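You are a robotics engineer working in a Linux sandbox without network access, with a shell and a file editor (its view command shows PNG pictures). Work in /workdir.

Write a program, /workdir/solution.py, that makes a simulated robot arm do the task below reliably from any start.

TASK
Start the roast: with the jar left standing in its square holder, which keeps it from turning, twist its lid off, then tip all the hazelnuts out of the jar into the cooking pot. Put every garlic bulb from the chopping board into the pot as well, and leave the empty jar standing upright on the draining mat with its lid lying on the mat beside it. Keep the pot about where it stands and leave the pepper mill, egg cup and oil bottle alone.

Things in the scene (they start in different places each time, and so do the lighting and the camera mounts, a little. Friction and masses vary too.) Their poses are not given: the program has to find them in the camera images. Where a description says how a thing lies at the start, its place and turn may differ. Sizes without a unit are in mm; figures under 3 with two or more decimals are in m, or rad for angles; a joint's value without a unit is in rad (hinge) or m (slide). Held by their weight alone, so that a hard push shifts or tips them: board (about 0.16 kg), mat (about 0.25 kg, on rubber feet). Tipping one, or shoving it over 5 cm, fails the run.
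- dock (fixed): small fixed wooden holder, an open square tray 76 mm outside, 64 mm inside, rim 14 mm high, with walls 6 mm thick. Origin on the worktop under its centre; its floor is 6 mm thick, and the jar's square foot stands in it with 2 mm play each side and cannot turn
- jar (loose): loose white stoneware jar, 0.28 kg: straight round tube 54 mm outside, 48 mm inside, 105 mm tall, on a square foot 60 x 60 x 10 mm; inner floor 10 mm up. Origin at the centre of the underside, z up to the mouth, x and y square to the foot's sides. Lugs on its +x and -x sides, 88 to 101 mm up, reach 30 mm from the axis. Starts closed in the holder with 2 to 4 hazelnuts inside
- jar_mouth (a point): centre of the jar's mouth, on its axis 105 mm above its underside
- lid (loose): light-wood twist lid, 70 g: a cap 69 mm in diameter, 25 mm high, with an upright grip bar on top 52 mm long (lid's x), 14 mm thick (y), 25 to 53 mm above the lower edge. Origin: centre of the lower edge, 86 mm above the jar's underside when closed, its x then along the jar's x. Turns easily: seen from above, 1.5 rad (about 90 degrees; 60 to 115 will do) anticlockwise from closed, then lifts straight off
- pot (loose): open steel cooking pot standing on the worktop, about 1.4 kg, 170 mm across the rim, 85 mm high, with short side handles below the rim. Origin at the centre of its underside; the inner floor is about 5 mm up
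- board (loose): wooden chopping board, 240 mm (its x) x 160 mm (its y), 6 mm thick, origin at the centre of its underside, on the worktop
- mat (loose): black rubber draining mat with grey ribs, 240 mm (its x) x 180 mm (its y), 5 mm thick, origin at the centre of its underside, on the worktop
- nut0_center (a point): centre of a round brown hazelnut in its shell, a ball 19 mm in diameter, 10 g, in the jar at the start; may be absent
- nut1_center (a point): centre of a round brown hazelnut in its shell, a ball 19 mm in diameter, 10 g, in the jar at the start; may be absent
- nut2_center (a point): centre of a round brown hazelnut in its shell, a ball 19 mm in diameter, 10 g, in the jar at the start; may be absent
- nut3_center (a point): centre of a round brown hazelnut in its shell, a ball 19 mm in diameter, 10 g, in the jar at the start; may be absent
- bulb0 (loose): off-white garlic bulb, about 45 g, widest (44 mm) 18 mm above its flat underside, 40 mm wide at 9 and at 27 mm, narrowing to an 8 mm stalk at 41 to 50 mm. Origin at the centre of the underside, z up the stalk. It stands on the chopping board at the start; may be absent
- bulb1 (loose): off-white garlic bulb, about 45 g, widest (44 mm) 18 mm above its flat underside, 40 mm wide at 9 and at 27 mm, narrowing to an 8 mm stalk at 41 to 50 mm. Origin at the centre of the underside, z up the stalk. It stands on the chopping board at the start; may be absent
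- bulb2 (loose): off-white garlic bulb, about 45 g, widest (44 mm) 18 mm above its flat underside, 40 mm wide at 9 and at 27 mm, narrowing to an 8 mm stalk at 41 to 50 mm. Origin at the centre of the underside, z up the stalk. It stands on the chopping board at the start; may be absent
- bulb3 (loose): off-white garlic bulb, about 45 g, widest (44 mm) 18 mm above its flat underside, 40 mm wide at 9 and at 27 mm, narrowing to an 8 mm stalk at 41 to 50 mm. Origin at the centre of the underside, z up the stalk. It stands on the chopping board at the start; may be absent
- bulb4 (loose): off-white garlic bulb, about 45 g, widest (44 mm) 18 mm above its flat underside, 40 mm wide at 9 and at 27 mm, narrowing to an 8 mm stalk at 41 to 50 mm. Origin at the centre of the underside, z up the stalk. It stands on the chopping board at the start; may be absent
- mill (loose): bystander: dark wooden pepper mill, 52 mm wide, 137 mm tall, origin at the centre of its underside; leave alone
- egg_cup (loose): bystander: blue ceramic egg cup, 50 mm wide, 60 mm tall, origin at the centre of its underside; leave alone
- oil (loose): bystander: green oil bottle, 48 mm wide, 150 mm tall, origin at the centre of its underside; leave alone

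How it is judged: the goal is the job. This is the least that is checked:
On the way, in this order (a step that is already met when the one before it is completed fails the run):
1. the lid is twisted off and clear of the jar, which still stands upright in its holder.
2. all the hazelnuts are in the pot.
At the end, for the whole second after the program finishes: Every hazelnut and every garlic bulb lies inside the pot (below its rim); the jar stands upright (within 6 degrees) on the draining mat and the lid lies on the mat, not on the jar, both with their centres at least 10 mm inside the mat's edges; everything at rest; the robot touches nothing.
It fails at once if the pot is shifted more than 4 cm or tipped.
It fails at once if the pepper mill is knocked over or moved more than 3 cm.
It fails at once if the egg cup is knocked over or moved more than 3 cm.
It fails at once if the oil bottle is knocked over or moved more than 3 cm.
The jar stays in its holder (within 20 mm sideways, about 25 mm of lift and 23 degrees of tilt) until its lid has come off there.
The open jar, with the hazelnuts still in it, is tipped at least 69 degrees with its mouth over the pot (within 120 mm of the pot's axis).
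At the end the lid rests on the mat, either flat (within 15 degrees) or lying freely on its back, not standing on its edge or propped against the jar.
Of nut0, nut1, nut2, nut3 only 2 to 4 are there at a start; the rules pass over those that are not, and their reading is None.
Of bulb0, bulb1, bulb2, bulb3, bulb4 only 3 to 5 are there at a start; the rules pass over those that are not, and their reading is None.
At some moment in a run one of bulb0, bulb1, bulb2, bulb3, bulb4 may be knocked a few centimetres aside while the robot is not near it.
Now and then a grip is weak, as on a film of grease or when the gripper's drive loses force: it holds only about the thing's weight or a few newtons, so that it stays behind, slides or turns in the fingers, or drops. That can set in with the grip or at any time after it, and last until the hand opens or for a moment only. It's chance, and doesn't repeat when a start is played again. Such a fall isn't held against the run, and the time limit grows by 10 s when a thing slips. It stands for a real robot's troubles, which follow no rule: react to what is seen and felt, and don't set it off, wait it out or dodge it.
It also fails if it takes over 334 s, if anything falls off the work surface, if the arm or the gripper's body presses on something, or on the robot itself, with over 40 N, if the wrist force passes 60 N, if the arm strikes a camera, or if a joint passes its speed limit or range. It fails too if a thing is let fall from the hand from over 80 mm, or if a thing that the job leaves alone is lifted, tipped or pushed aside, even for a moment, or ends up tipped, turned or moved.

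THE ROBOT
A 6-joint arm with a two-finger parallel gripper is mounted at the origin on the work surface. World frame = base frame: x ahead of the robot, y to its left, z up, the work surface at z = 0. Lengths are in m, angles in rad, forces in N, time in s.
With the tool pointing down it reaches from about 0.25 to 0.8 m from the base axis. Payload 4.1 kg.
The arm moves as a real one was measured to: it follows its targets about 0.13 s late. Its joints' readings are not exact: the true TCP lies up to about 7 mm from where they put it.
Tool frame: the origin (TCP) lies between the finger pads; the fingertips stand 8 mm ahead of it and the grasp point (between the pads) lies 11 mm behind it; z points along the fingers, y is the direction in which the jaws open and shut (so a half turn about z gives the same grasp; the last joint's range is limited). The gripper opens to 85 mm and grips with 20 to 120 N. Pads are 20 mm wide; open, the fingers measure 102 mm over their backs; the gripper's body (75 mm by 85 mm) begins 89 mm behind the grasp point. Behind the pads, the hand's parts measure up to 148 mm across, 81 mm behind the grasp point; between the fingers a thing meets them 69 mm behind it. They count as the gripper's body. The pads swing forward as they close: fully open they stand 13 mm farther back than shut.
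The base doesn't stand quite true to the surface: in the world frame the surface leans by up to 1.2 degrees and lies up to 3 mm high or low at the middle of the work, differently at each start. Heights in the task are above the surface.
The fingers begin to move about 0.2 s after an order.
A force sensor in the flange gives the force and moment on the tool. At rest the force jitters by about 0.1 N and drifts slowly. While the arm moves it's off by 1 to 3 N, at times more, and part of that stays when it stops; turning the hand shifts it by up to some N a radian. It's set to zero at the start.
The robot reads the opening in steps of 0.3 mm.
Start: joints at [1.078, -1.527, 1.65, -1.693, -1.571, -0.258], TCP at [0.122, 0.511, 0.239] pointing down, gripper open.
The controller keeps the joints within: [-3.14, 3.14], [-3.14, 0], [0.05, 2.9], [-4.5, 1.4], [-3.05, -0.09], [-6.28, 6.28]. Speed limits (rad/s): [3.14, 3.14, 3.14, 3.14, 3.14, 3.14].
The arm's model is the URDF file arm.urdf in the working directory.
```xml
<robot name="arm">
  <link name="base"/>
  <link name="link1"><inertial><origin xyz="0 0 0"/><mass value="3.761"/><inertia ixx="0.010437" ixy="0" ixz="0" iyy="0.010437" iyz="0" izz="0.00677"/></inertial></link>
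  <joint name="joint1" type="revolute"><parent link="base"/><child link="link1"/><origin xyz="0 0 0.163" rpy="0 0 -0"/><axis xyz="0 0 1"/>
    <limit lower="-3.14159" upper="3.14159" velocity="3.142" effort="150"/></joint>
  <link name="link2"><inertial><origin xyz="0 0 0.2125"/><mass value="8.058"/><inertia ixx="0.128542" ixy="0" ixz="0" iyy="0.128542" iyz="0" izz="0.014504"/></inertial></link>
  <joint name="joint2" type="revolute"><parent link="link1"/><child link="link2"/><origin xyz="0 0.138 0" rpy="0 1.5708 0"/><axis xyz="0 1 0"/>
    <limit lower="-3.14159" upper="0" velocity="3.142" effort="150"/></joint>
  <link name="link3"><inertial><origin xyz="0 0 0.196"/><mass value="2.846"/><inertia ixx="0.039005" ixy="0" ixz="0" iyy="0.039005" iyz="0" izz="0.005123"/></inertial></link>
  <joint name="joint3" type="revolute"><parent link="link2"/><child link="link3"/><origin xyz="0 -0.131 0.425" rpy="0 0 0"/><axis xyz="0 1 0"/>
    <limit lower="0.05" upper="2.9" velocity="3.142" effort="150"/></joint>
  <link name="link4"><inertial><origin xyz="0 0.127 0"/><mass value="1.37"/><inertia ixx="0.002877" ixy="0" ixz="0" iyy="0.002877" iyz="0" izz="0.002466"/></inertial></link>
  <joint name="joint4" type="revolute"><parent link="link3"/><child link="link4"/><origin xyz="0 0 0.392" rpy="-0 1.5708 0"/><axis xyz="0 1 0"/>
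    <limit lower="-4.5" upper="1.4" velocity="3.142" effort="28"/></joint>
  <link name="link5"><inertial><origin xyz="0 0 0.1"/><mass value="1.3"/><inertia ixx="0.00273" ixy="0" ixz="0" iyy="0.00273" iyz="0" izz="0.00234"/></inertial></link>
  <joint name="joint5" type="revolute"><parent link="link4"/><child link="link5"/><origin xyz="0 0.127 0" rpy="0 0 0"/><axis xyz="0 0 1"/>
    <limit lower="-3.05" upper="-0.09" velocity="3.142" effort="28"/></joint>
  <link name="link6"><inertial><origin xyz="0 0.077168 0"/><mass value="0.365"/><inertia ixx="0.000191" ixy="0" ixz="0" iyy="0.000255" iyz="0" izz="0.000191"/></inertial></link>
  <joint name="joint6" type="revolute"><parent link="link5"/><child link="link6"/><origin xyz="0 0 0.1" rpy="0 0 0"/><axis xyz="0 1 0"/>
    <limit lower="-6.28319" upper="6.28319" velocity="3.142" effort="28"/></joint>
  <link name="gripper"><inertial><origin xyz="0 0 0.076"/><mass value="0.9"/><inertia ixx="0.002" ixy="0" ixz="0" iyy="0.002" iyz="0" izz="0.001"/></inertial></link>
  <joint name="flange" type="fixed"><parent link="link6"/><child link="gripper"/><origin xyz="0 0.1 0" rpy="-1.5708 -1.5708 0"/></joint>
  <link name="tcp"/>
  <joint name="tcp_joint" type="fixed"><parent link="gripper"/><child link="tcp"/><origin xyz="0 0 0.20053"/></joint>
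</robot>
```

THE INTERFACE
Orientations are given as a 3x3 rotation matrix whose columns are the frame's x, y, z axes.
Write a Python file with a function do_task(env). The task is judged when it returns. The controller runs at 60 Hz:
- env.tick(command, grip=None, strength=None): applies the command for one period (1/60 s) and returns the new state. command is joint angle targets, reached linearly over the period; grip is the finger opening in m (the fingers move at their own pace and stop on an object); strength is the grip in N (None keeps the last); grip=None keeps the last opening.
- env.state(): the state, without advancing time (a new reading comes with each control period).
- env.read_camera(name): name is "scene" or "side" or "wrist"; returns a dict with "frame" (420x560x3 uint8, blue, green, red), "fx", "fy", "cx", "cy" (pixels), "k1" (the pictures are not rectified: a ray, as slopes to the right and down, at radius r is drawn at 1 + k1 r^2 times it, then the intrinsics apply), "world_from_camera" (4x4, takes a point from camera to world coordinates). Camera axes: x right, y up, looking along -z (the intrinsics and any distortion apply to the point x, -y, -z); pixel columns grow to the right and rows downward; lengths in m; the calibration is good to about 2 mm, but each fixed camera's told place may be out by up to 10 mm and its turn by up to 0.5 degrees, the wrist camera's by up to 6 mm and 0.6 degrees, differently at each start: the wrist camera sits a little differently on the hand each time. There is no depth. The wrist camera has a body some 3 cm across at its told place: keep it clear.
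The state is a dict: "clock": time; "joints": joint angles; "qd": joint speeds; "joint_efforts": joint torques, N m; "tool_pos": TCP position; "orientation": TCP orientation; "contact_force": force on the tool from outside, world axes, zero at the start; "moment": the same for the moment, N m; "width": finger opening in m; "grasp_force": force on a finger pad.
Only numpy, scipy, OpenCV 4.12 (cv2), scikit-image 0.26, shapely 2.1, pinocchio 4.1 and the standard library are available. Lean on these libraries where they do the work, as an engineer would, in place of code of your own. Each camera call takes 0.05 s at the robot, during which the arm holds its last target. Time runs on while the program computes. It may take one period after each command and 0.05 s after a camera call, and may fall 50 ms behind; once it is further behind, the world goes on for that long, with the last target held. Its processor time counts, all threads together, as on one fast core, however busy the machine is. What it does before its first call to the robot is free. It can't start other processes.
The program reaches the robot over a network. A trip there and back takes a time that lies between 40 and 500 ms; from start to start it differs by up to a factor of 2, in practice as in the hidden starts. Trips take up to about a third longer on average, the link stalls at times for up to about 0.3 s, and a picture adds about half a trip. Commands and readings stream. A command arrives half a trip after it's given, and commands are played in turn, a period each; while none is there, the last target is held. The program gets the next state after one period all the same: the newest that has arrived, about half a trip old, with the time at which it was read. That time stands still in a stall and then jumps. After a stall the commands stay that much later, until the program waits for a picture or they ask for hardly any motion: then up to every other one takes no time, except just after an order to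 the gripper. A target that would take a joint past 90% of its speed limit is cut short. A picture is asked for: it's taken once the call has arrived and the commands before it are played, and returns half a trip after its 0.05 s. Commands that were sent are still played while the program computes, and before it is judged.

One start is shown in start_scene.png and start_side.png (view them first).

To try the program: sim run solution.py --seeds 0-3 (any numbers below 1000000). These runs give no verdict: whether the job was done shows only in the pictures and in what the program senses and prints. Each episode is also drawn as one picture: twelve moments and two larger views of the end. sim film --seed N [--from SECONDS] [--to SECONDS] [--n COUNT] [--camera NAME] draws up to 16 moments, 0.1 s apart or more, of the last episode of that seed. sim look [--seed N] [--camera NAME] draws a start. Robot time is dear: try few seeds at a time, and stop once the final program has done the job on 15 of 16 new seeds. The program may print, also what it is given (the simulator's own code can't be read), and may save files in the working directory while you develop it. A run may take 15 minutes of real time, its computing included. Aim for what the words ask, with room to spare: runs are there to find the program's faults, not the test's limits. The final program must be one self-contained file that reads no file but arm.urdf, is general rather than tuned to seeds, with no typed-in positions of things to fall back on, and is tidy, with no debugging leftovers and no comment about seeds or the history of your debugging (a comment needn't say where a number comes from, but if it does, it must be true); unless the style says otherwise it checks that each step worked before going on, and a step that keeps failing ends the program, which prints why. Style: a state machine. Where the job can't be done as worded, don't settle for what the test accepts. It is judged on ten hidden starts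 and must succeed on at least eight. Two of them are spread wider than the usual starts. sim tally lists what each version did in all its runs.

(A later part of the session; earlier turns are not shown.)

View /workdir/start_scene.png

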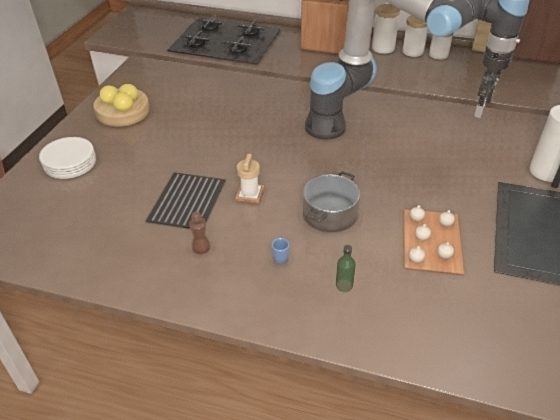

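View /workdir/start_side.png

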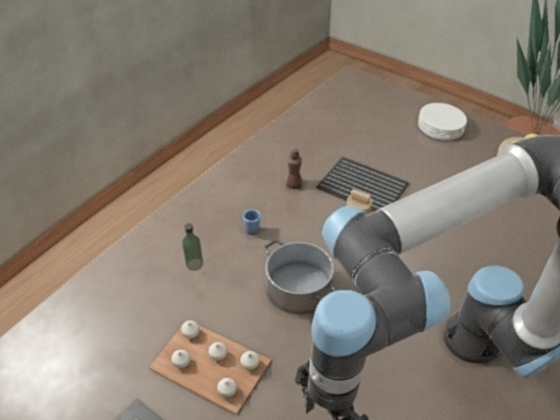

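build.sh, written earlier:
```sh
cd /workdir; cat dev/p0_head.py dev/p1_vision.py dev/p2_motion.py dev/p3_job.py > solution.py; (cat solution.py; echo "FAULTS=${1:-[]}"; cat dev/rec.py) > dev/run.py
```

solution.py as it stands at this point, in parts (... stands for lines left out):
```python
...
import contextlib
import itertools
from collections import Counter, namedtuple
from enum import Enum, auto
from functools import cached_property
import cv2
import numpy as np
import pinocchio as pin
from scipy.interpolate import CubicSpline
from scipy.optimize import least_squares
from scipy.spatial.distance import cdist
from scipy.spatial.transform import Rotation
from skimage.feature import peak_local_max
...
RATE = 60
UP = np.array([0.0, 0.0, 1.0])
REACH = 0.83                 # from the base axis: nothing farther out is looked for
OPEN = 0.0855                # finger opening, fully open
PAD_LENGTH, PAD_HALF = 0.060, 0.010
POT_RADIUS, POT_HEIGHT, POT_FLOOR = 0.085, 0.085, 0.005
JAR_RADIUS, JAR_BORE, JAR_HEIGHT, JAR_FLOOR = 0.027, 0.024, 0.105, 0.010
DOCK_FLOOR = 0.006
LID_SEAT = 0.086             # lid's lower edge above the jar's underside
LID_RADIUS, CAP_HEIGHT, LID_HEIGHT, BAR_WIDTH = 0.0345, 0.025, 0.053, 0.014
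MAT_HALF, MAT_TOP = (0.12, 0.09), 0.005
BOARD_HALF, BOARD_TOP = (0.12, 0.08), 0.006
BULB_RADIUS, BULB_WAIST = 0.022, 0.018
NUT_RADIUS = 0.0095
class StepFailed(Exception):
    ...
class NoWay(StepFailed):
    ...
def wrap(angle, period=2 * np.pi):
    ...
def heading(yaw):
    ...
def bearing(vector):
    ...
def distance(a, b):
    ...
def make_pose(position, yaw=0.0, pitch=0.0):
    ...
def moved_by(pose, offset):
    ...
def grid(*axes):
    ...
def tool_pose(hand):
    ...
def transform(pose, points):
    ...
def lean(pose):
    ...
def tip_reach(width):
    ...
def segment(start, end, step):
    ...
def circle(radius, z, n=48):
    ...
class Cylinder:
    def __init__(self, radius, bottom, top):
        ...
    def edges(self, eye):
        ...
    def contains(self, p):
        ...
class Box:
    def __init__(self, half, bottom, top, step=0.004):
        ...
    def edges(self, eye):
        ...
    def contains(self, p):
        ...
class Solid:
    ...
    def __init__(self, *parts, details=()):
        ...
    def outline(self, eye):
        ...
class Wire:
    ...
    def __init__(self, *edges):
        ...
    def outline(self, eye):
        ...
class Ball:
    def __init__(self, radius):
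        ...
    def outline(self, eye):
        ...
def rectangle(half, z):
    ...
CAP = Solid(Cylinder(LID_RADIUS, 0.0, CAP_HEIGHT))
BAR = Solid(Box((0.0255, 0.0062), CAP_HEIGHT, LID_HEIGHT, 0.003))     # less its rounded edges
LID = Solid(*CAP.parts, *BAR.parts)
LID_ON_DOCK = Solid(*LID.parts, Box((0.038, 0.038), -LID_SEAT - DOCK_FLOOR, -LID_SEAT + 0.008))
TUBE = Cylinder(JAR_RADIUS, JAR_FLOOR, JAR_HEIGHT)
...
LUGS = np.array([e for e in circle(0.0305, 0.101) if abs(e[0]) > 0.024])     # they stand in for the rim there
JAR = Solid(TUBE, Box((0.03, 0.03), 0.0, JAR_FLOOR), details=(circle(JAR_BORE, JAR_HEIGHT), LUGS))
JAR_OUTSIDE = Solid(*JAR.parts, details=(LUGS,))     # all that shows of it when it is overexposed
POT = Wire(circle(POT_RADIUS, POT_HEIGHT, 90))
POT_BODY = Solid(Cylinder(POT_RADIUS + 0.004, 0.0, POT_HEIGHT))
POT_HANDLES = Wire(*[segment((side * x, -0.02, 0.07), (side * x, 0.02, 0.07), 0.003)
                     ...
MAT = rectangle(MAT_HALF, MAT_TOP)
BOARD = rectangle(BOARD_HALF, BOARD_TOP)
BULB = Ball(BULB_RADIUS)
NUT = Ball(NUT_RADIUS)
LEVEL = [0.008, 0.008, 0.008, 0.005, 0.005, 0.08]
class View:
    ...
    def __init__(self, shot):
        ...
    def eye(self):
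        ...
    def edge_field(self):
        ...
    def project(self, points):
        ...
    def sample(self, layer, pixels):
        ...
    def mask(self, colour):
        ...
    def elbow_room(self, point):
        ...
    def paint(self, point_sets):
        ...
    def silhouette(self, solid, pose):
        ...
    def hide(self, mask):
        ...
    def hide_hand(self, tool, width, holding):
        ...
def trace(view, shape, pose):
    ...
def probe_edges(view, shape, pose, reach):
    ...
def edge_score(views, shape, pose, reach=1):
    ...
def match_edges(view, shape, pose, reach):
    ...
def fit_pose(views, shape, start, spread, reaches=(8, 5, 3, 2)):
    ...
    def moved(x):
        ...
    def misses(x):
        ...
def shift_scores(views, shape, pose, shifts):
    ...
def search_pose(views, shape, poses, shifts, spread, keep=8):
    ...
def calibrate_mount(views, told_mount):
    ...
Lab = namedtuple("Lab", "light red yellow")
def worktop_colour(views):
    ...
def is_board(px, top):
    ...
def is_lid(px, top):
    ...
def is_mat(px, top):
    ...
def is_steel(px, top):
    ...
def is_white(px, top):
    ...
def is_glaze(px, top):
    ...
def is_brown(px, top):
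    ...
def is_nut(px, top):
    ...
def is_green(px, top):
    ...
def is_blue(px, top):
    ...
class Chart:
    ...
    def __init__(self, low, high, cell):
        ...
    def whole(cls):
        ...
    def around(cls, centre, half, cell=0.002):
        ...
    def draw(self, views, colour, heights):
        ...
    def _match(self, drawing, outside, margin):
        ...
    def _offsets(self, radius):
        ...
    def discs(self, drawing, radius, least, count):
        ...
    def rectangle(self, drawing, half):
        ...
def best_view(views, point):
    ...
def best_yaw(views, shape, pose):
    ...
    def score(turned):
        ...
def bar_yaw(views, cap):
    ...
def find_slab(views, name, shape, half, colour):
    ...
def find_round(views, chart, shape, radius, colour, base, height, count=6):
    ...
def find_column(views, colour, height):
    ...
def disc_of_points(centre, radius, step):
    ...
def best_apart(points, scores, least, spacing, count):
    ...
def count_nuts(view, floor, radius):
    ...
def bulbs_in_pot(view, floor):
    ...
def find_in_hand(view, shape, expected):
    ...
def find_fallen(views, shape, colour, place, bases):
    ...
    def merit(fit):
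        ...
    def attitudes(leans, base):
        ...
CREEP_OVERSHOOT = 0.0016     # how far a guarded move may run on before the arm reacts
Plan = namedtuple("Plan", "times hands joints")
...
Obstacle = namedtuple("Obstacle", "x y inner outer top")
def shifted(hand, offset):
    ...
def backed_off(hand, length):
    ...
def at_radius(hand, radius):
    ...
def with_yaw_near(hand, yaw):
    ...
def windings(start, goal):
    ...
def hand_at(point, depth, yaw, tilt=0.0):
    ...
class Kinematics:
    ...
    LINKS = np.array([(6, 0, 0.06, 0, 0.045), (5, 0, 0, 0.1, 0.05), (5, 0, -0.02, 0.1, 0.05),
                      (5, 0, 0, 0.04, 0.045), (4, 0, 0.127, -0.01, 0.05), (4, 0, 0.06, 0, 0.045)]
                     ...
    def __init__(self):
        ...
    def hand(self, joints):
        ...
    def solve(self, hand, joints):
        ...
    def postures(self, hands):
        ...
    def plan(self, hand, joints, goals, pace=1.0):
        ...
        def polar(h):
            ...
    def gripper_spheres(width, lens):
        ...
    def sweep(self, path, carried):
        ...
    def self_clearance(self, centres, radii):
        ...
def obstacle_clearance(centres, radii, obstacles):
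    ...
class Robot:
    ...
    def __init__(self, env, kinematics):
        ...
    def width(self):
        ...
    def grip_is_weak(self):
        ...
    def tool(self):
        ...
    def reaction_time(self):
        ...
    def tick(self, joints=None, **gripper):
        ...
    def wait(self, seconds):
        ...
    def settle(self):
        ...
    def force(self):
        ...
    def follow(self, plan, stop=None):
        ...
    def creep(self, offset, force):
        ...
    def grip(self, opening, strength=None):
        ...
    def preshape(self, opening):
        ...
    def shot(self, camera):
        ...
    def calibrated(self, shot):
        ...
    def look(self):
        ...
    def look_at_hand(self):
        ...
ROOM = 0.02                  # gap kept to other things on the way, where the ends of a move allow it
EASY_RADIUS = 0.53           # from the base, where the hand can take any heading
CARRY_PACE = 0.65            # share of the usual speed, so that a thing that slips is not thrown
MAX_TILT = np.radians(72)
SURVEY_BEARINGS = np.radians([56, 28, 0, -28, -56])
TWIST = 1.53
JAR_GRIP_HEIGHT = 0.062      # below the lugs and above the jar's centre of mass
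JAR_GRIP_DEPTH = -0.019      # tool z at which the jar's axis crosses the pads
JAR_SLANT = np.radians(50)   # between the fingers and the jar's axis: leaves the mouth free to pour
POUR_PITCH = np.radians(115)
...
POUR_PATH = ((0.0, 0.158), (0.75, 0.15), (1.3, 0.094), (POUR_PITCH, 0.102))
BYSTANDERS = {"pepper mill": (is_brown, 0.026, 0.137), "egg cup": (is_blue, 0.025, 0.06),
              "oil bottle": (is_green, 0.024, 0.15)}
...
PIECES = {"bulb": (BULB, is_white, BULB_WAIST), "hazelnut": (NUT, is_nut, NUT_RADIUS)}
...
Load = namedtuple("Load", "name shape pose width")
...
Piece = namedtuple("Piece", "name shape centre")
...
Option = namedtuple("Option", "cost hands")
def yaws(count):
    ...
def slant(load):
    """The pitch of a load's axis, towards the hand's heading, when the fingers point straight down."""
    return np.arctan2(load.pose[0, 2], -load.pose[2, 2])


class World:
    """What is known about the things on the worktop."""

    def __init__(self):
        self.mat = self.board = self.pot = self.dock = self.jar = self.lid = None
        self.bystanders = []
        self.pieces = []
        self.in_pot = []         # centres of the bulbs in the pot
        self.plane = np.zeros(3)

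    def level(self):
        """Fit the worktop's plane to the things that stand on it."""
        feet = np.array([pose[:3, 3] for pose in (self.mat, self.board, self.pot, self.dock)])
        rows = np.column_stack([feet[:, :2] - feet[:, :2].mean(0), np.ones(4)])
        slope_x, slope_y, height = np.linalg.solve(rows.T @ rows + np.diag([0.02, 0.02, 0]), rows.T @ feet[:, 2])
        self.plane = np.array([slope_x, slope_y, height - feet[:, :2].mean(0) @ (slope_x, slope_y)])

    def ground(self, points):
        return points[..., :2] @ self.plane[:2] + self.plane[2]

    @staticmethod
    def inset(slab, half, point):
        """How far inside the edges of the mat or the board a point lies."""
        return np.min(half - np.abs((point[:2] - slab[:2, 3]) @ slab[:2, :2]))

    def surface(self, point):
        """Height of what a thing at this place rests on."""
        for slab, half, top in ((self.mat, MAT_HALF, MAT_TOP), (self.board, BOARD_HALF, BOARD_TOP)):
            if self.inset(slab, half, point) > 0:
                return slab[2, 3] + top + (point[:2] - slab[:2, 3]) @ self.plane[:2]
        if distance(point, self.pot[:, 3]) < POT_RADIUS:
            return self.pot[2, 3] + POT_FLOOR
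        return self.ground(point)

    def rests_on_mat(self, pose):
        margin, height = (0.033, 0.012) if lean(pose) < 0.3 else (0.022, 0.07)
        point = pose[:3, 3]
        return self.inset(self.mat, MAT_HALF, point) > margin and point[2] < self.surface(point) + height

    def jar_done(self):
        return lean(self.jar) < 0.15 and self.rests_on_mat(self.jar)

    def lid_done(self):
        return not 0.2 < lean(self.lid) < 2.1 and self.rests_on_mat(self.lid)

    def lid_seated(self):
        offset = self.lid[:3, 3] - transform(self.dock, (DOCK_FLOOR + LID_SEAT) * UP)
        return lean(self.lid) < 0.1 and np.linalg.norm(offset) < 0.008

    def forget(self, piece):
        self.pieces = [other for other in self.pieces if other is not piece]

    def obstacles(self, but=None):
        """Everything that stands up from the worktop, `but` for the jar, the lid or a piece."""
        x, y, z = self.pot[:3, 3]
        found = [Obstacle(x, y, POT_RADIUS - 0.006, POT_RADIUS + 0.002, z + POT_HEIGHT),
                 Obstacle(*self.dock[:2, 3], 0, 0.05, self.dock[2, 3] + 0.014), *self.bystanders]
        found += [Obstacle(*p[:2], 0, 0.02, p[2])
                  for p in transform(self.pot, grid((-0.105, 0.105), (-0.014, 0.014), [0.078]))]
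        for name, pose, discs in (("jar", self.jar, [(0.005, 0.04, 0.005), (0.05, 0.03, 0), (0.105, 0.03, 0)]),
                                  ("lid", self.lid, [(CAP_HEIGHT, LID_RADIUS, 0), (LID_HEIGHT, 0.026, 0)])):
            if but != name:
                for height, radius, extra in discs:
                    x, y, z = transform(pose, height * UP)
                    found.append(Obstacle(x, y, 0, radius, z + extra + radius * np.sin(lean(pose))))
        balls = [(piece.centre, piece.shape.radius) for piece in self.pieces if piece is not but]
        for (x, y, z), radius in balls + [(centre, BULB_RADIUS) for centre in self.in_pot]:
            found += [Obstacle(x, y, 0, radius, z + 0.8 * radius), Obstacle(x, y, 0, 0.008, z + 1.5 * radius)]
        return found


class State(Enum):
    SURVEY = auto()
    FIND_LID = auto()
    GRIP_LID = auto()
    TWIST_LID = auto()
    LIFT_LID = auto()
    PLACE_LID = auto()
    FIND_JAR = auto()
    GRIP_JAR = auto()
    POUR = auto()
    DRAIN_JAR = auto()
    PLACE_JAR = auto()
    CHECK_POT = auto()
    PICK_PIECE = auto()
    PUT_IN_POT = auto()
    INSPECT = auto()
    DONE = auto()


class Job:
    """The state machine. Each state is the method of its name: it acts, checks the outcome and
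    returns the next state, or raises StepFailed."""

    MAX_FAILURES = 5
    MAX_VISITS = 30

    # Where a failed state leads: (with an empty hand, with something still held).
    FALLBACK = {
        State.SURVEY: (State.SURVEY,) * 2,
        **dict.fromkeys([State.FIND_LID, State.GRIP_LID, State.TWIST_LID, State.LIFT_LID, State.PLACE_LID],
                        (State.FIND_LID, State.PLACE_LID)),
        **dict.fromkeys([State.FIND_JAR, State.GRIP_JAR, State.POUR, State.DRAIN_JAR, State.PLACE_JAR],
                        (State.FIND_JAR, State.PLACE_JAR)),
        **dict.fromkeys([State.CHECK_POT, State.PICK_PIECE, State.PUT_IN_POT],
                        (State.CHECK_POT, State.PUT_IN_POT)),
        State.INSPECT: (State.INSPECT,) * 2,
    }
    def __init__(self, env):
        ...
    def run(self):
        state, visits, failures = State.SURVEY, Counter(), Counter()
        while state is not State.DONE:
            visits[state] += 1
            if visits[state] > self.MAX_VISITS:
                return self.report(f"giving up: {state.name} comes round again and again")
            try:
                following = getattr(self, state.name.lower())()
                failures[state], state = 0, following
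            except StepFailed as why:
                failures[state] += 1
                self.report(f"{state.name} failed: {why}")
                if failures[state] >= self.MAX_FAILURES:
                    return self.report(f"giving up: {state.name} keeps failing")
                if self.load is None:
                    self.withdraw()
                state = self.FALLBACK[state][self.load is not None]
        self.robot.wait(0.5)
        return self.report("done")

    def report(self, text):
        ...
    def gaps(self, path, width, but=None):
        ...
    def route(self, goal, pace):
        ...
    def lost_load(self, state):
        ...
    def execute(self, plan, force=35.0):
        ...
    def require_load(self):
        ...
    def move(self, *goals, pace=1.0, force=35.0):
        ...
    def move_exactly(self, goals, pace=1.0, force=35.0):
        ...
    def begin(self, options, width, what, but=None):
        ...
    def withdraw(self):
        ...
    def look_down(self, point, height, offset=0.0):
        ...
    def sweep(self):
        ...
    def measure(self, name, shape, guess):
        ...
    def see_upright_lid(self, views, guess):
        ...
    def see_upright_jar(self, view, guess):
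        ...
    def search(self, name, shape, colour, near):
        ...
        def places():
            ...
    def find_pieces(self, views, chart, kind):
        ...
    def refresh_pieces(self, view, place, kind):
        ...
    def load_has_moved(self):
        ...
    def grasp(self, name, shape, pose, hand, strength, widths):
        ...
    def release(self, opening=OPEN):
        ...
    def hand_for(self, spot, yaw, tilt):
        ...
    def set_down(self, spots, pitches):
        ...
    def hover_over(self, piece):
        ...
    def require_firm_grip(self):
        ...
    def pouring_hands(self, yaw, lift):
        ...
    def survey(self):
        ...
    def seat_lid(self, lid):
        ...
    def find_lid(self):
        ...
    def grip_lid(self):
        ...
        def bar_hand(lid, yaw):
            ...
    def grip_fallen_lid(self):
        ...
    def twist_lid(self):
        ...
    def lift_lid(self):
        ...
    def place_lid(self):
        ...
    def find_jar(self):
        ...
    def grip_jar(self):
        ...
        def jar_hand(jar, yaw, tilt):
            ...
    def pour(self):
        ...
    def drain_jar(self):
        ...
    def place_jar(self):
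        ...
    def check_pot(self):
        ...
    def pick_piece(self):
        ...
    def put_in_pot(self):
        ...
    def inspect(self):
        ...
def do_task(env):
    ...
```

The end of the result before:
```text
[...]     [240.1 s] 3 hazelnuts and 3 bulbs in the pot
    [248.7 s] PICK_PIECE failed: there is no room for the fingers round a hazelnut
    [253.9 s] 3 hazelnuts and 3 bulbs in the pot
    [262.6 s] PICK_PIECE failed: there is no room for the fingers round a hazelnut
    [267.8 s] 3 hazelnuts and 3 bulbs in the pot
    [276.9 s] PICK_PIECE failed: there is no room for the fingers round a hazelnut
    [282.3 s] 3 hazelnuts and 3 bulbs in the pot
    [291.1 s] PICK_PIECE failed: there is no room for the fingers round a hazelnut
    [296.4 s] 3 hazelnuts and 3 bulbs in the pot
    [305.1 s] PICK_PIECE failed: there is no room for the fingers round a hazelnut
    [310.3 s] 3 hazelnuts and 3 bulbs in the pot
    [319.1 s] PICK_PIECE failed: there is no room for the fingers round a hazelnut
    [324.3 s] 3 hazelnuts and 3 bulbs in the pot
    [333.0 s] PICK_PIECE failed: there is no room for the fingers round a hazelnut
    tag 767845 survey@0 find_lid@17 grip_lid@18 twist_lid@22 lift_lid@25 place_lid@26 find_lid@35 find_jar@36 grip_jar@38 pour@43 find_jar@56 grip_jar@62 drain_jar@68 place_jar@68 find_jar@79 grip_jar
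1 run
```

```bash
cd /workdir; python - <<'E'
def sub(f,a,b):
    s=open(f).read(); assert s.count(a)==1,(f,a,s.count(a)); open(f,'w').write(s.replace(a,b))
j='dev/p3_job.py'
sub(j,'''                following = getattr(self, state.name.lower())()
                failures[state], state = 0, following
''','''                state = getattr(self, state.name.lower())()
''')
sub(j,"    MAX_FAILURES = 5\n","    MAX_FAILURES = 6             # of any one state\n")
E
sh dev/build.sh; awk 'length>120{print FILENAME": "FNR}' solution.py; md5sum solution.py; sim run solution.py --seeds 27-34 > dev/v1.txt; grep -v -E "printed|drawn" dev/v1.txt | awk '/in the pot$/{last=$0;next} /done|giving/{print last} {print}' | cut -c1-200; sim tally | tail -3
```

```text
885f69e2c97162dd0ca0bb3649aef984  solution.py
seed 27: ran (149.26 s, 3.42 s of it while the program computed)
  peaks (forces smoothed over 0.04 s; joint_speed as a share of its limit): {'wrist_N': 20.71, 'joint_speed': 0.61}
    [ 39.4 s] 2 hazelnuts in the jar
    [ 71.8 s] 0 hazelnuts in the jar
    [ 92.2 s] the bulb is not where it was last seen
    [138.5 s] 2 hazelnuts and 4 bulbs in the pot
    [147.8 s] done
seed 28: ran (164.73 s, 4.12 s of it while the program computed)
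  peaks (forces smoothed over 0.04 s; joint_speed as a share of its limit): {'wrist_N': 16.29, 'joint_speed': 0.58}
    [ 42.1 s] 4 hazelnuts in the jar
    [ 77.7 s] found the jar, leaning 1 degrees
    [ 77.7 s] 0 hazelnuts in the jar
    [ 87.3 s] PICK_PIECE failed: the fingers hardly press on the bulb
    [134.1 s] PICK_PIECE failed: the fingers hardly press on the bulb
    [151.3 s] 4 hazelnuts and 4 bulbs in the pot
    [163.2 s] done
seed 29: ran (23.03 s, 1.65 s of it while the program computed)
  peaks (forces smoothed over 0.04 s; joint_speed as a share of its limit): {'wrist_N': 2.48, 'joint_speed': 0.37}
    [ 19.2 s] FIND_LID failed: the lid is not where it seemed to be
    [ 19.7 s] FIND_LID failed: the lid is not where it seemed to be
    [ 20.2 s] FIND_LID failed: the lid is not where it seemed to be
    [ 20.6 s] FIND_LID failed: the lid is not where it seemed to be
    [ 21.1 s] FIND_LID failed: the lid is not where it seemed to be
    [ 21.5 s] FIND_LID failed: the lid is not where it seemed to be
    [151.3 s] 4 hazelnuts and 4 bulbs in the pot
    [ 21.5 s] giving up: FIND_LID keeps failing
seed 30: ran (146.41 s, 3.44 s of it while the program computed)
  peaks (forces smoothed over 0.04 s; joint_speed as a share of its limit): {'wrist_N': 18.06, 'joint_speed': 0.6}
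    [ 39.0 s] 2 hazelnuts in the jar
    [ 43.8 s] GRIP_JAR failed: the fingers hardly press on the jar
    [ 47.4 s] 2 hazelnuts in the jar
    [ 83.3 s] 0 hazelnuts in the jar
    [135.3 s] 2 hazelnuts and 4 bulbs in the pot
    [144.9 s] done
seed 31: ran (126.3 s, 3.38 s of it while the program computed)
  peaks (forces smoothed over 0.04 s; joint_speed as a share of its limit): {'wrist_N': 16.77, 'joint_speed': 0.58}
    [ 36.6 s] 3 hazelnuts in the jar
    [ 65.8 s] 0 hazelnuts in the jar
    [ 99.0 s] PICK_PIECE failed: the fingers hardly press on the bulb
    [114.3 s] 3 hazelnuts and 3 bulbs in the pot
    [124.9 s] done
seed 32: ran (149.99 s, 3.49 s of it while the program computed)
  peaks (forces smoothed over 0.04 s; joint_speed as a share of its limit): {'wrist_N': 12.87, 'joint_speed': 0.58}
    [ 38.7 s] 4 hazelnuts in the jar
    [ 68.0 s] 0 hazelnuts in the jar
    [138.2 s] 4 hazelnuts and 5 bulbs in the pot
    [148.6 s] done
seed 33: ran (137.77 s, 2.82 s of it while the program computed)
  peaks (forces smoothed over 0.04 s; joint_speed as a share of its limit): {'wrist_N': 17.1, 'joint_speed': 0.61}
    [ 18.5 s] FIND_LID failed: the lid is not where it seemed to be
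    [ 40.3 s] 4 hazelnuts in the jar
    [ 71.7 s] 0 hazelnuts in the jar
    [ 88.5 s] the bulb is not where it was last seen
    [126.2 s] 4 hazelnuts and 4 bulbs in the pot
    [136.3 s] done
seed 34: ran (159.36 s, 2.95 s of it while the program computed)
  peaks (forces smoothed over 0.04 s; joint_speed as a share of its limit): {'wrist_N': 39.22, 'joint_speed': 0.61}
    [ 45.4 s] 2 hazelnuts in the jar
    [ 81.6 s] 0 hazelnuts in the jar
    [108.4 s] PICK_PIECE failed: the fingers hardly press on the bulb
    [147.2 s] 2 hazelnuts and 3 bulbs in the pot
    [157.8 s] done
8 run
version 19, dev/run.py: 1 runs, on seeds 26; peak wrist force 28 N, highest fall 154 mm, largest shift of a thing to be left alone 1 mm
version 20, dev/run.py: 1 runs, on seeds 26; peak wrist force 24 N, highest fall 159 mm, largest shift of a thing to be left alone 1 mm
version 21, solution.py as it stands: 8 runs, on seeds 27-34; peak wrist force 39 N, highest fall 50 mm, largest shift of a thing to be left alone 5 mm
```

```bash
cd /workdir; sim run dev/run.py --seeds 29 > dev/out.txt; tail -5 dev/out.txt | cut -c1-150; T=$(grep -oP "tag \K\d+" dev/out.txt); cat dev/lib.py; python dev/lib.py $T 0 20; python -c "
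import pickle;print(pickle.load(open('dev/data/w_$T.pkl','rb')))"
```

View /workdir/dev/t.png

```text
    [ 21.5 s] FIND_LID failed: the lid is not where it seemed to be
    [ 21.5 s] giving up: FIND_LID keeps failing
    tag 908086 survey@0 find_lid@17 find_lid@19 find_lid@20 find_lid@20 find_lid@21 find_lid@21
seed 29 drawn, picture: /workdir/pics/film_58_29.png
1 run
import pickle,sys,glob,time
sys.path.insert(0,'.');sys.path.insert(0,'dev')
from solution import *
from tile import tile
np.set_printoptions(precision=4,suppress=True,linewidth=200)
def draw(im,v,shape,pose,col=(0,255,0),sc=1):
    e=shape.outline(transform(np.linalg.inv(pose),v.eye))
    for p in v.project(transform(pose,e[:,:3])):
        if abs(p).max()<2000: cv2.circle(im,tuple(np.round((p+.5)*sc-.5).astype(int)),1,col,-1)
def load(tag):
    o,log=pickle.load(open(f'dev/data/r_{tag}.pkl','rb'))
    n,c,s=o[0];T=np.eye(4);T[:3,:3]=s['orientation'];T[:3,3]=s['tool_pos'];told=np.linalg.inv(T)@View(c).pose
    w=[c for n,c,s in o if n=='wrist']
    mount,sup=calibrate_mount([View(c) for c in w[1:6]],told);vs=[]
    for n,c,s in o:
        v=View(c);v.image=c['frame'];v.t=s['clock'];v.name=n
        if n=='wrist':
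            v.tool=v.pose@np.linalg.inv(told);v.pose=v.tool@mount;v.hide_hand(v.tool,s['width'],s['width']<.08)
        vs.append(v)
    top=worktop_colour([v for v in vs if v.name=='wrist'][1:6])
    for v in vs: v.worktop=top if v.name=='wrist' else worktop_colour([v])
    return vs,log
def sheet(vs,c=4,sc=.8,out='dev/t.png',ims=None):
    ims=ims or [v.image.copy() for v in vs]
    for i,v in zip(ims,vs): cv2.putText(i,'%.1f'%v.t,(5,20),0,.7,(0,255,255),2)
    tile(ims,c,out,sc)
def zoom(ims,v,sh,p,c,sc=4,r=80):
    im=cv2.resize(v.image,None,fx=sc,fy=sc,interpolation=cv2.INTER_CUBIC);im[cv2.resize(v.clear,None,fx=sc,fy=sc)<.5]//=2;draw(im,v,sh,p,(0,0,255),sc);x,y=(v.project(c)*sc).astype(int);ims.append(im[max(0,y-r*sc):y+r*sc,max(0,x-r*sc):x+r*sc])
if __name__=='__main__':
    vs,log=load(sys.argv[1]);a,b=map(float,sys.argv[2:4]);print([(i,round(v.t,1)) for i,v in enumerate(vs) if a<=v.t<=b]);sheet([v for v in vs if a<=v.t<=b])
[(0, 0.2), (1, 0.7), (2, 2.7), (3, 4.4), (4, 6.1), (5, 7.8), (6, 9.5), (7, 13.2), (8, 15.2), (9, 17.4), (10, 19.2), (11, 19.6)]
{'mat': array([[-0.99645496, -0.08412793,  0.        ,  0.55865028],
       [ 0.08412793, -0.99645496,  0.        ,  0.3511177 ],
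       [ 0.        ,  0.        ,  1.        , -0.00351897],
       [ 0.        ,  0.        ,  0.        ,  1.        ]]), 'board': array([[-0.96943341, -0.24535456,  0.        ,  0.49536101],
       [ 0.24535456, -0.96943341,  0.        , -0.1273813 ],
       [ 0.        ,  0.        ,  1.        ,  0.00312133],
       [ 0.        ,  0.        ,  0.        ,  1.        ]]), 'pot': array([[-0.98355493, -0.18060924,  0.        ,  0.41117998],
       [ 0.18060924, -0.98355493,  0.        , -0.42795846],
       [ 0.        ,  0.        ,  1.        ,  0.00940561],
       [ 0.        ,  0.        ,  0.        ,  1.        ]]), 'dock': array([[ 9.99999974e-01, -1.58702153e-04,  1.64991598e-04,
         4.81503458e-01],
       [ 1.58735839e-04,  9.99999967e-01, -2.04173967e-04,
         6.79863475e-02],
       [-1.64959190e-04,  2.04200151e-04,  9.99999966e-01,
         2.07936441e-02],
       [ 0.00000000e+00,  0.00000000e+00,  0.00000000e+00,
         1.00000000e+00]]), 'jar': array([[ 9.99999974e-01, -1.58702153e-04,  1.64991598e-04,
         4.81503458e-01],
       [ 1.58735839e-04,  9.99999967e-01, -2.04173967e-04,
         6.79863475e-02],
       [-1.64959190e-04,  2.04200151e-04,  9.99999966e-01,
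         2.67936441e-02],
       [ 0.00000000e+00,  0.00000000e+00,  0.00000000e+00,
         1.00000000e+00]]), 'lid': array([[ 9.99999974e-01, -1.58702153e-04,  1.64991598e-04,
         4.81503458e-01],
       [ 1.58735839e-04,  9.99999967e-01, -2.04173967e-04,
         6.79863475e-02],
       [-1.64959190e-04,  2.04200151e-04,  9.99999966e-01,
         1.12793644e-01],
       [ 0.00000000e+00,  0.00000000e+00,  0.00000000e+00,
         1.00000000e+00]]), 'bystanders': [(np.float32(0.748), np.float32(-0.188), 0, 0.034, np.float64(0.14177268164471785)), (np.float32(0.7), np.float32(-0.04), 0, 0.033, np.float64(0.0652216986101831)), (np.float32(0.756), np.float32(0.24), 0, 0.032, np.float64(0.1514457195764735))], 'pieces': [(np.float64(0.56512497848079), np.float64(-0.1609706607760146), np.float64(0.020377598024528498)), (np.float64(0.4813077308805712), np.float64(-0.15418090699098352), np.float64(0.02292157449314169)), (np.float64(0.43845718498281855), np.float64(-0.06841476314775455), np.float64(0.02362468886318407)), (np.float64(0.4040745283673165), np.float64(-0.1388460591958292), np.float64(0.02521983883800589)), (np.float64(0.5152198696416432), np.float64(-0.07930013666032237), np.float64(0.02131077722573055))], 'in_pot': [], 'plane': array([-0.02362301, -0.00555659,  0.01875785])}
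```

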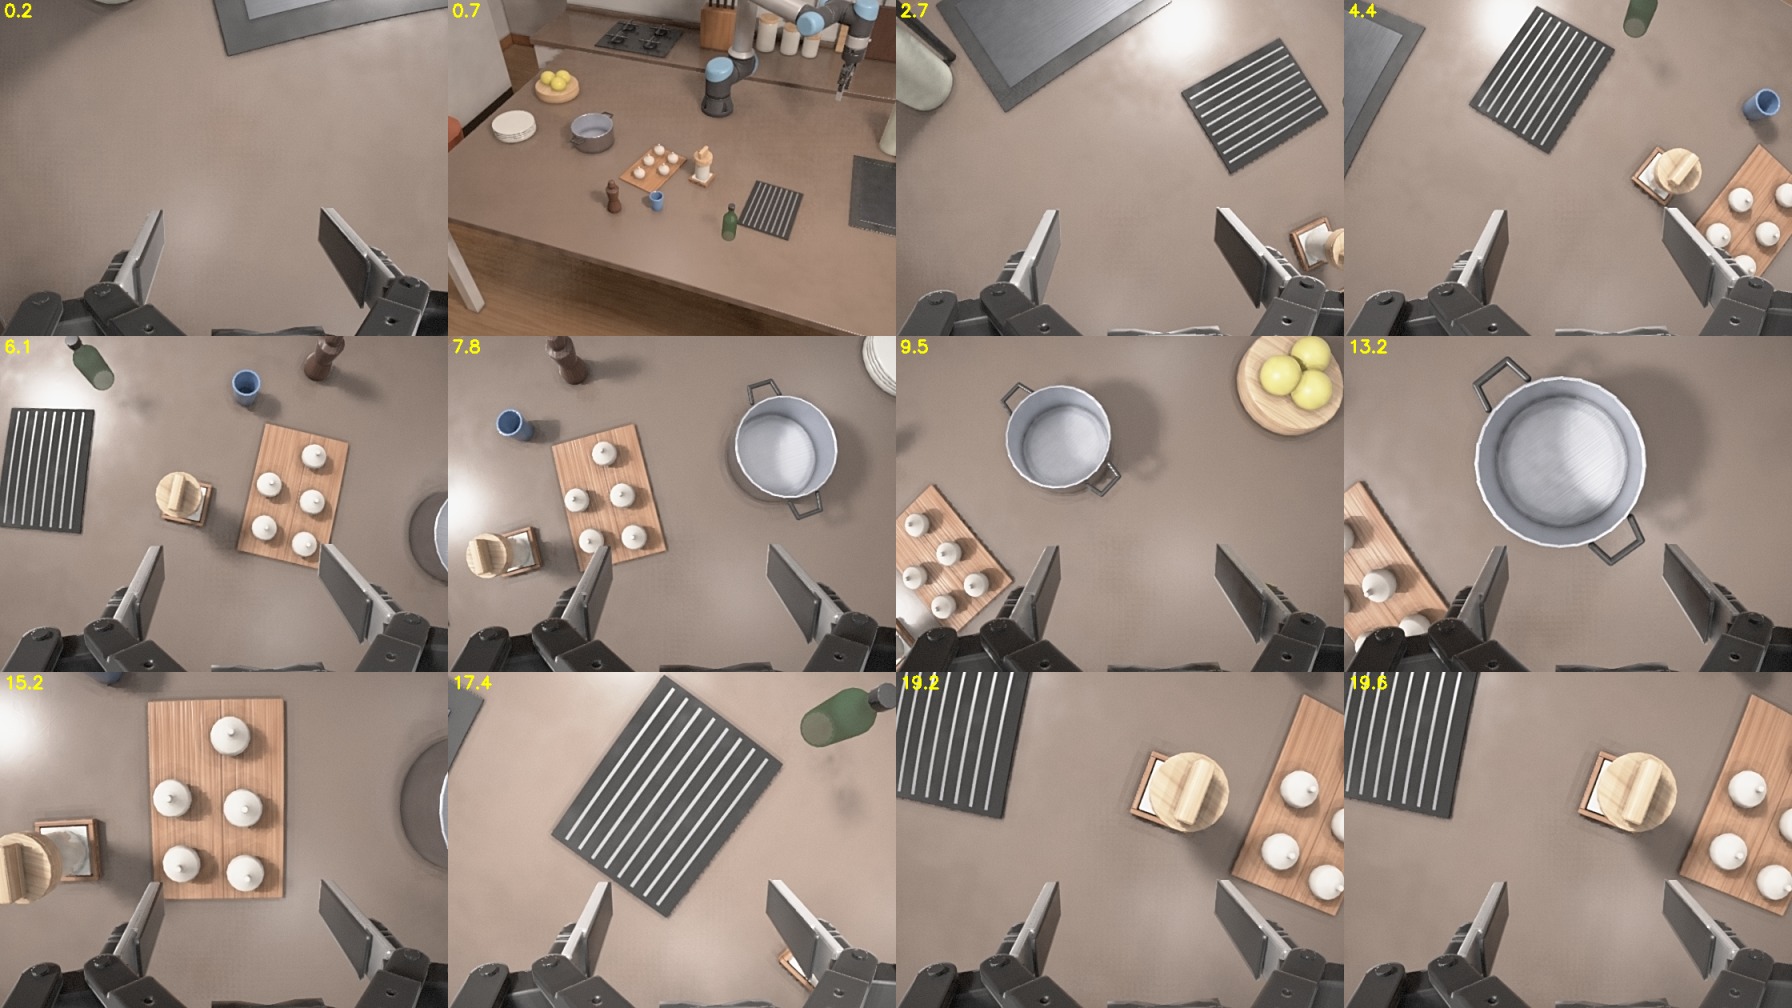

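```bash
cd /workdir; cat > dev/lidz.py <<'E'
from lib import *
import os
ims=[]
for f in sorted(glob.glob('dev/data/r_*.pkl'),key=os.path.getmtime)[-26:]:
    tag=f[-10:-4]
    try: vs,log=load(tag);w=pickle.load(open(f'dev/data/w_{tag}.pkl','rb'))
    except Exception as e: continue
    if len(vs)<11 or w['pot'] is None: continue
    sv=vs[2:7]
    far=find_round(sv,Chart.whole(),CAP,LID_RADIUS,is_lid,0.092,CAP_HEIGHT)[0][0]
    feet=np.array([w[k][:3,3] for k in('mat','board','pot')]);rows=np.column_stack([feet[:,:2]-feet[:,:2].mean(0),np.ones(3)])
    s=np.linalg.solve(rows.T@rows+np.diag([.02,.02,0]),rows.T@feet[:,2]);g=(far[:2,3]-feet[:,:2].mean(0))@s[:2]+s[2]+.092
    out=[]
    for z in (far[2,3],g,g-.008,g+.008):
        fits=find_round([vs[10]],Chart.around(far[:3,3],.07),CAP,LID_RADIUS,is_lid,z,CAP_HEIGHT,1)
        p,sup=fit_pose([vs[10]],CAP,fits[0][0],LEVEL,(4,3,2));out.append('%5.1f (%.2f, %.3f)'%(1e3*(p[2,3]-g),sup,lean(p)))
        if tag=='908086':zoom(ims,vs[10],CAP,p,p[:3,3]+.02*UP,3,75)
    print(tag,'far-plane %5.1f'%(1e3*(far[2,3]-g)),out)
tile(ims,4,'dev/t.png',1)
E
cd /workdir; PYTHONPATH=dev python dev/lidz.py
```

View /workdir/dev/t.png

```text
Traceback (most recent call last):
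  File "/workdir/dev/lidz.py", line 1, in <module>
    from lib import *
  File "/workdir/dev/lib.py", line 3, in <module>
    from solution import *
  File "/workdir/solution.py", line 16, in <module>
    import cv2
ModuleNotFoundError: No module named 'cv2'
```

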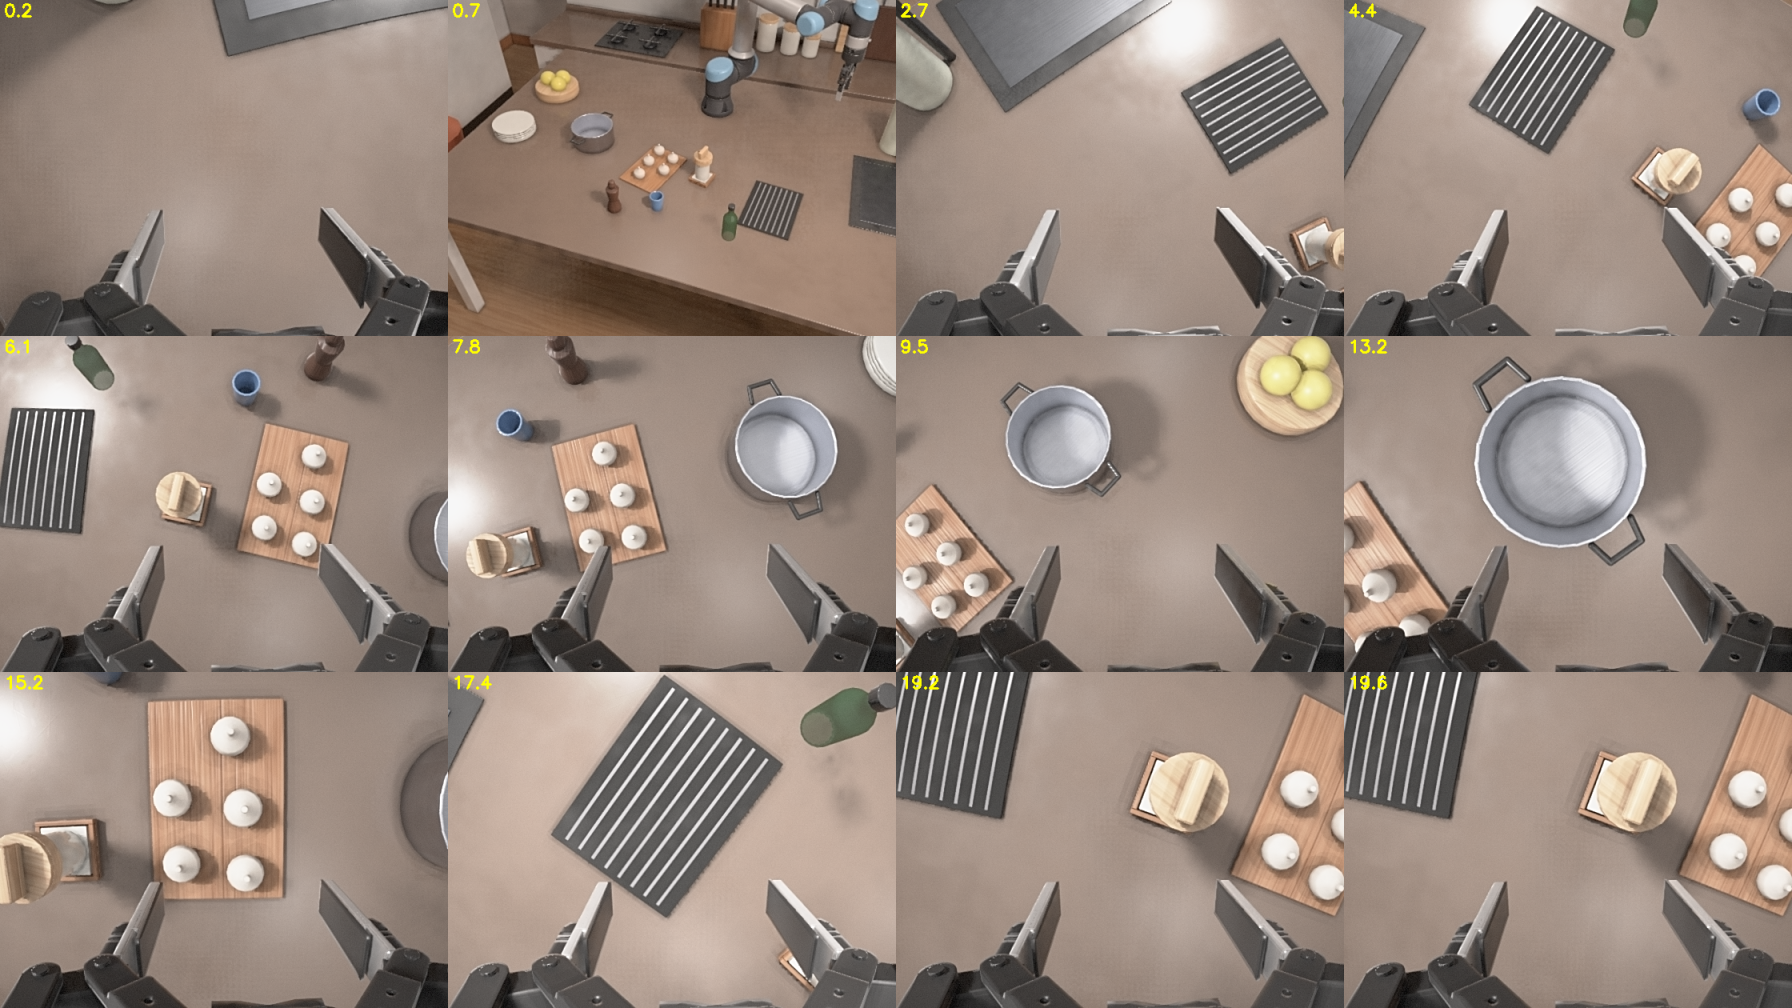

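```bash
cd /workdir; python dev/lidz.py
```

```text
785750 far-plane  -0.2 [' -1.2 (0.81, 0.001)', ' -1.2 (0.82, 0.001)', ' -1.2 (0.81, 0.001)', ' -1.2 (0.81, 0.001)']
861769 far-plane   5.8 ['  6.1 (0.91, 0.002)', '  6.1 (0.91, 0.002)', '  6.1 (0.91, 0.002)', '  6.1 (0.91, 0.002)']
765386 far-plane  -1.5 [' -2.0 (0.89, 0.001)', ' -2.0 (0.89, 0.001)', ' -2.0 (0.89, 0.001)', ' -2.0 (0.89, 0.001)']
904350 far-plane   5.6 [' -0.5 (0.82, 0.003)', ' -0.5 (0.82, 0.003)', ' -0.5 (0.82, 0.003)', ' -0.5 (0.82, 0.003)']
728034 far-plane   1.2 [' -1.0 (0.75, 0.002)', ' -1.3 (0.74, 0.002)', ' -1.3 (0.74, 0.002)', ' -1.1 (0.75, 0.002)']
760712 far-plane  -0.8 [' -1.3 (0.90, 0.002)', ' -1.3 (0.90, 0.002)', ' -1.3 (0.90, 0.002)', ' -1.3 (0.90, 0.002)']
705182 far-plane  -3.1 ['  0.4 (0.85, 0.002)', '  0.4 (0.85, 0.002)', '  0.4 (0.85, 0.002)', '  0.4 (0.86, 0.002)']
826580 far-plane  -2.0 [' -0.4 (0.90, 0.000)', ' -0.4 (0.90, 0.000)', ' -0.3 (0.91, 0.000)', ' -0.3 (0.91, 0.001)']
778866 far-plane  -2.1 [' -0.2 (0.84, 0.003)', ' -0.2 (0.84, 0.003)', ' -0.2 (0.84, 0.003)', '  6.3 (0.65, 0.001)']
694460 far-plane   0.9 ['  0.2 (0.89, 0.001)', '  0.2 (0.89, 0.001)', '  0.2 (0.90, 0.001)', '  0.2 (0.89, 0.001)']
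681227 far-plane   0.1 ['  3.8 (0.84, 0.001)', '  3.8 (0.84, 0.001)', '  3.9 (0.85, 0.001)', '  3.9 (0.84, 0.000)']
783029 far-plane  -1.1 ['  0.8 (0.90, 0.003)', '  0.8 (0.90, 0.003)', '  0.8 (0.90, 0.003)', '  0.8 (0.90, 0.003)']
831070 far-plane   0.4 ['  3.0 (0.86, 0.002)', '  3.0 (0.86, 0.002)', '  3.0 (0.86, 0.002)', '  3.1 (0.86, 0.002)']
905554 far-plane  -0.9 [' -0.7 (0.89, 0.002)', ' -0.7 (0.89, 0.002)', ' -0.7 (0.89, 0.002)', ' -0.7 (0.89, 0.002)']
782336 far-plane  -1.7 [' -4.5 (0.86, 0.003)', ' -4.5 (0.85, 0.003)', ' -4.5 (0.85, 0.003)', ' -4.5 (0.85, 0.003)']
901083 far-plane   3.4 ['  0.2 (0.81, 0.001)', '  0.2 (0.81, 0.001)', '  0.1 (0.79, 0.001)', '  0.2 (0.81, 0.001)']
701500 far-plane  -1.3 ['  3.1 (0.84, 0.000)', '  3.1 (0.84, 0.000)', '  3.1 (0.84, 0.000)', '  3.1 (0.84, 0.000)']
792507 far-plane  -7.7 [' -9.2 (0.90, 0.001)', ' -9.2 (0.90, 0.001)', ' -9.2 (0.90, 0.001)', '  3.2 (0.53, 0.001)']
760958 far-plane   2.4 ['  2.1 (0.80, 0.003)', '  2.1 (0.80, 0.003)', '  2.1 (0.80, 0.003)', '  2.1 (0.80, 0.003)']
966107 far-plane  -0.8 ['  0.7 (0.84, 0.002)', '  0.7 (0.85, 0.002)', '  0.6 (0.85, 0.002)', '  0.7 (0.84, 0.001)']
885654 far-plane   2.7 ['  0.2 (0.94, 0.001)', '  0.2 (0.94, 0.001)', '  0.2 (0.94, 0.001)', '  0.2 (0.94, 0.001)']
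766027 far-plane  -2.3 [' -3.9 (0.85, 0.001)', ' -3.9 (0.85, 0.001)', ' -3.9 (0.85, 0.002)', ' -3.9 (0.85, 0.001)']
767845 far-plane   0.8 [' -1.9 (0.91, 0.002)', ' -1.9 (0.91, 0.002)', ' -1.9 (0.91, 0.002)', ' -1.9 (0.91, 0.002)']
908086 far-plane  19.8 [' -0.5 (0.75, 0.000)', ' -0.7 (0.73, 0.000)', ' -0.7 (0.73, 0.000)', ' -0.5 (0.75, 0.000)']
```

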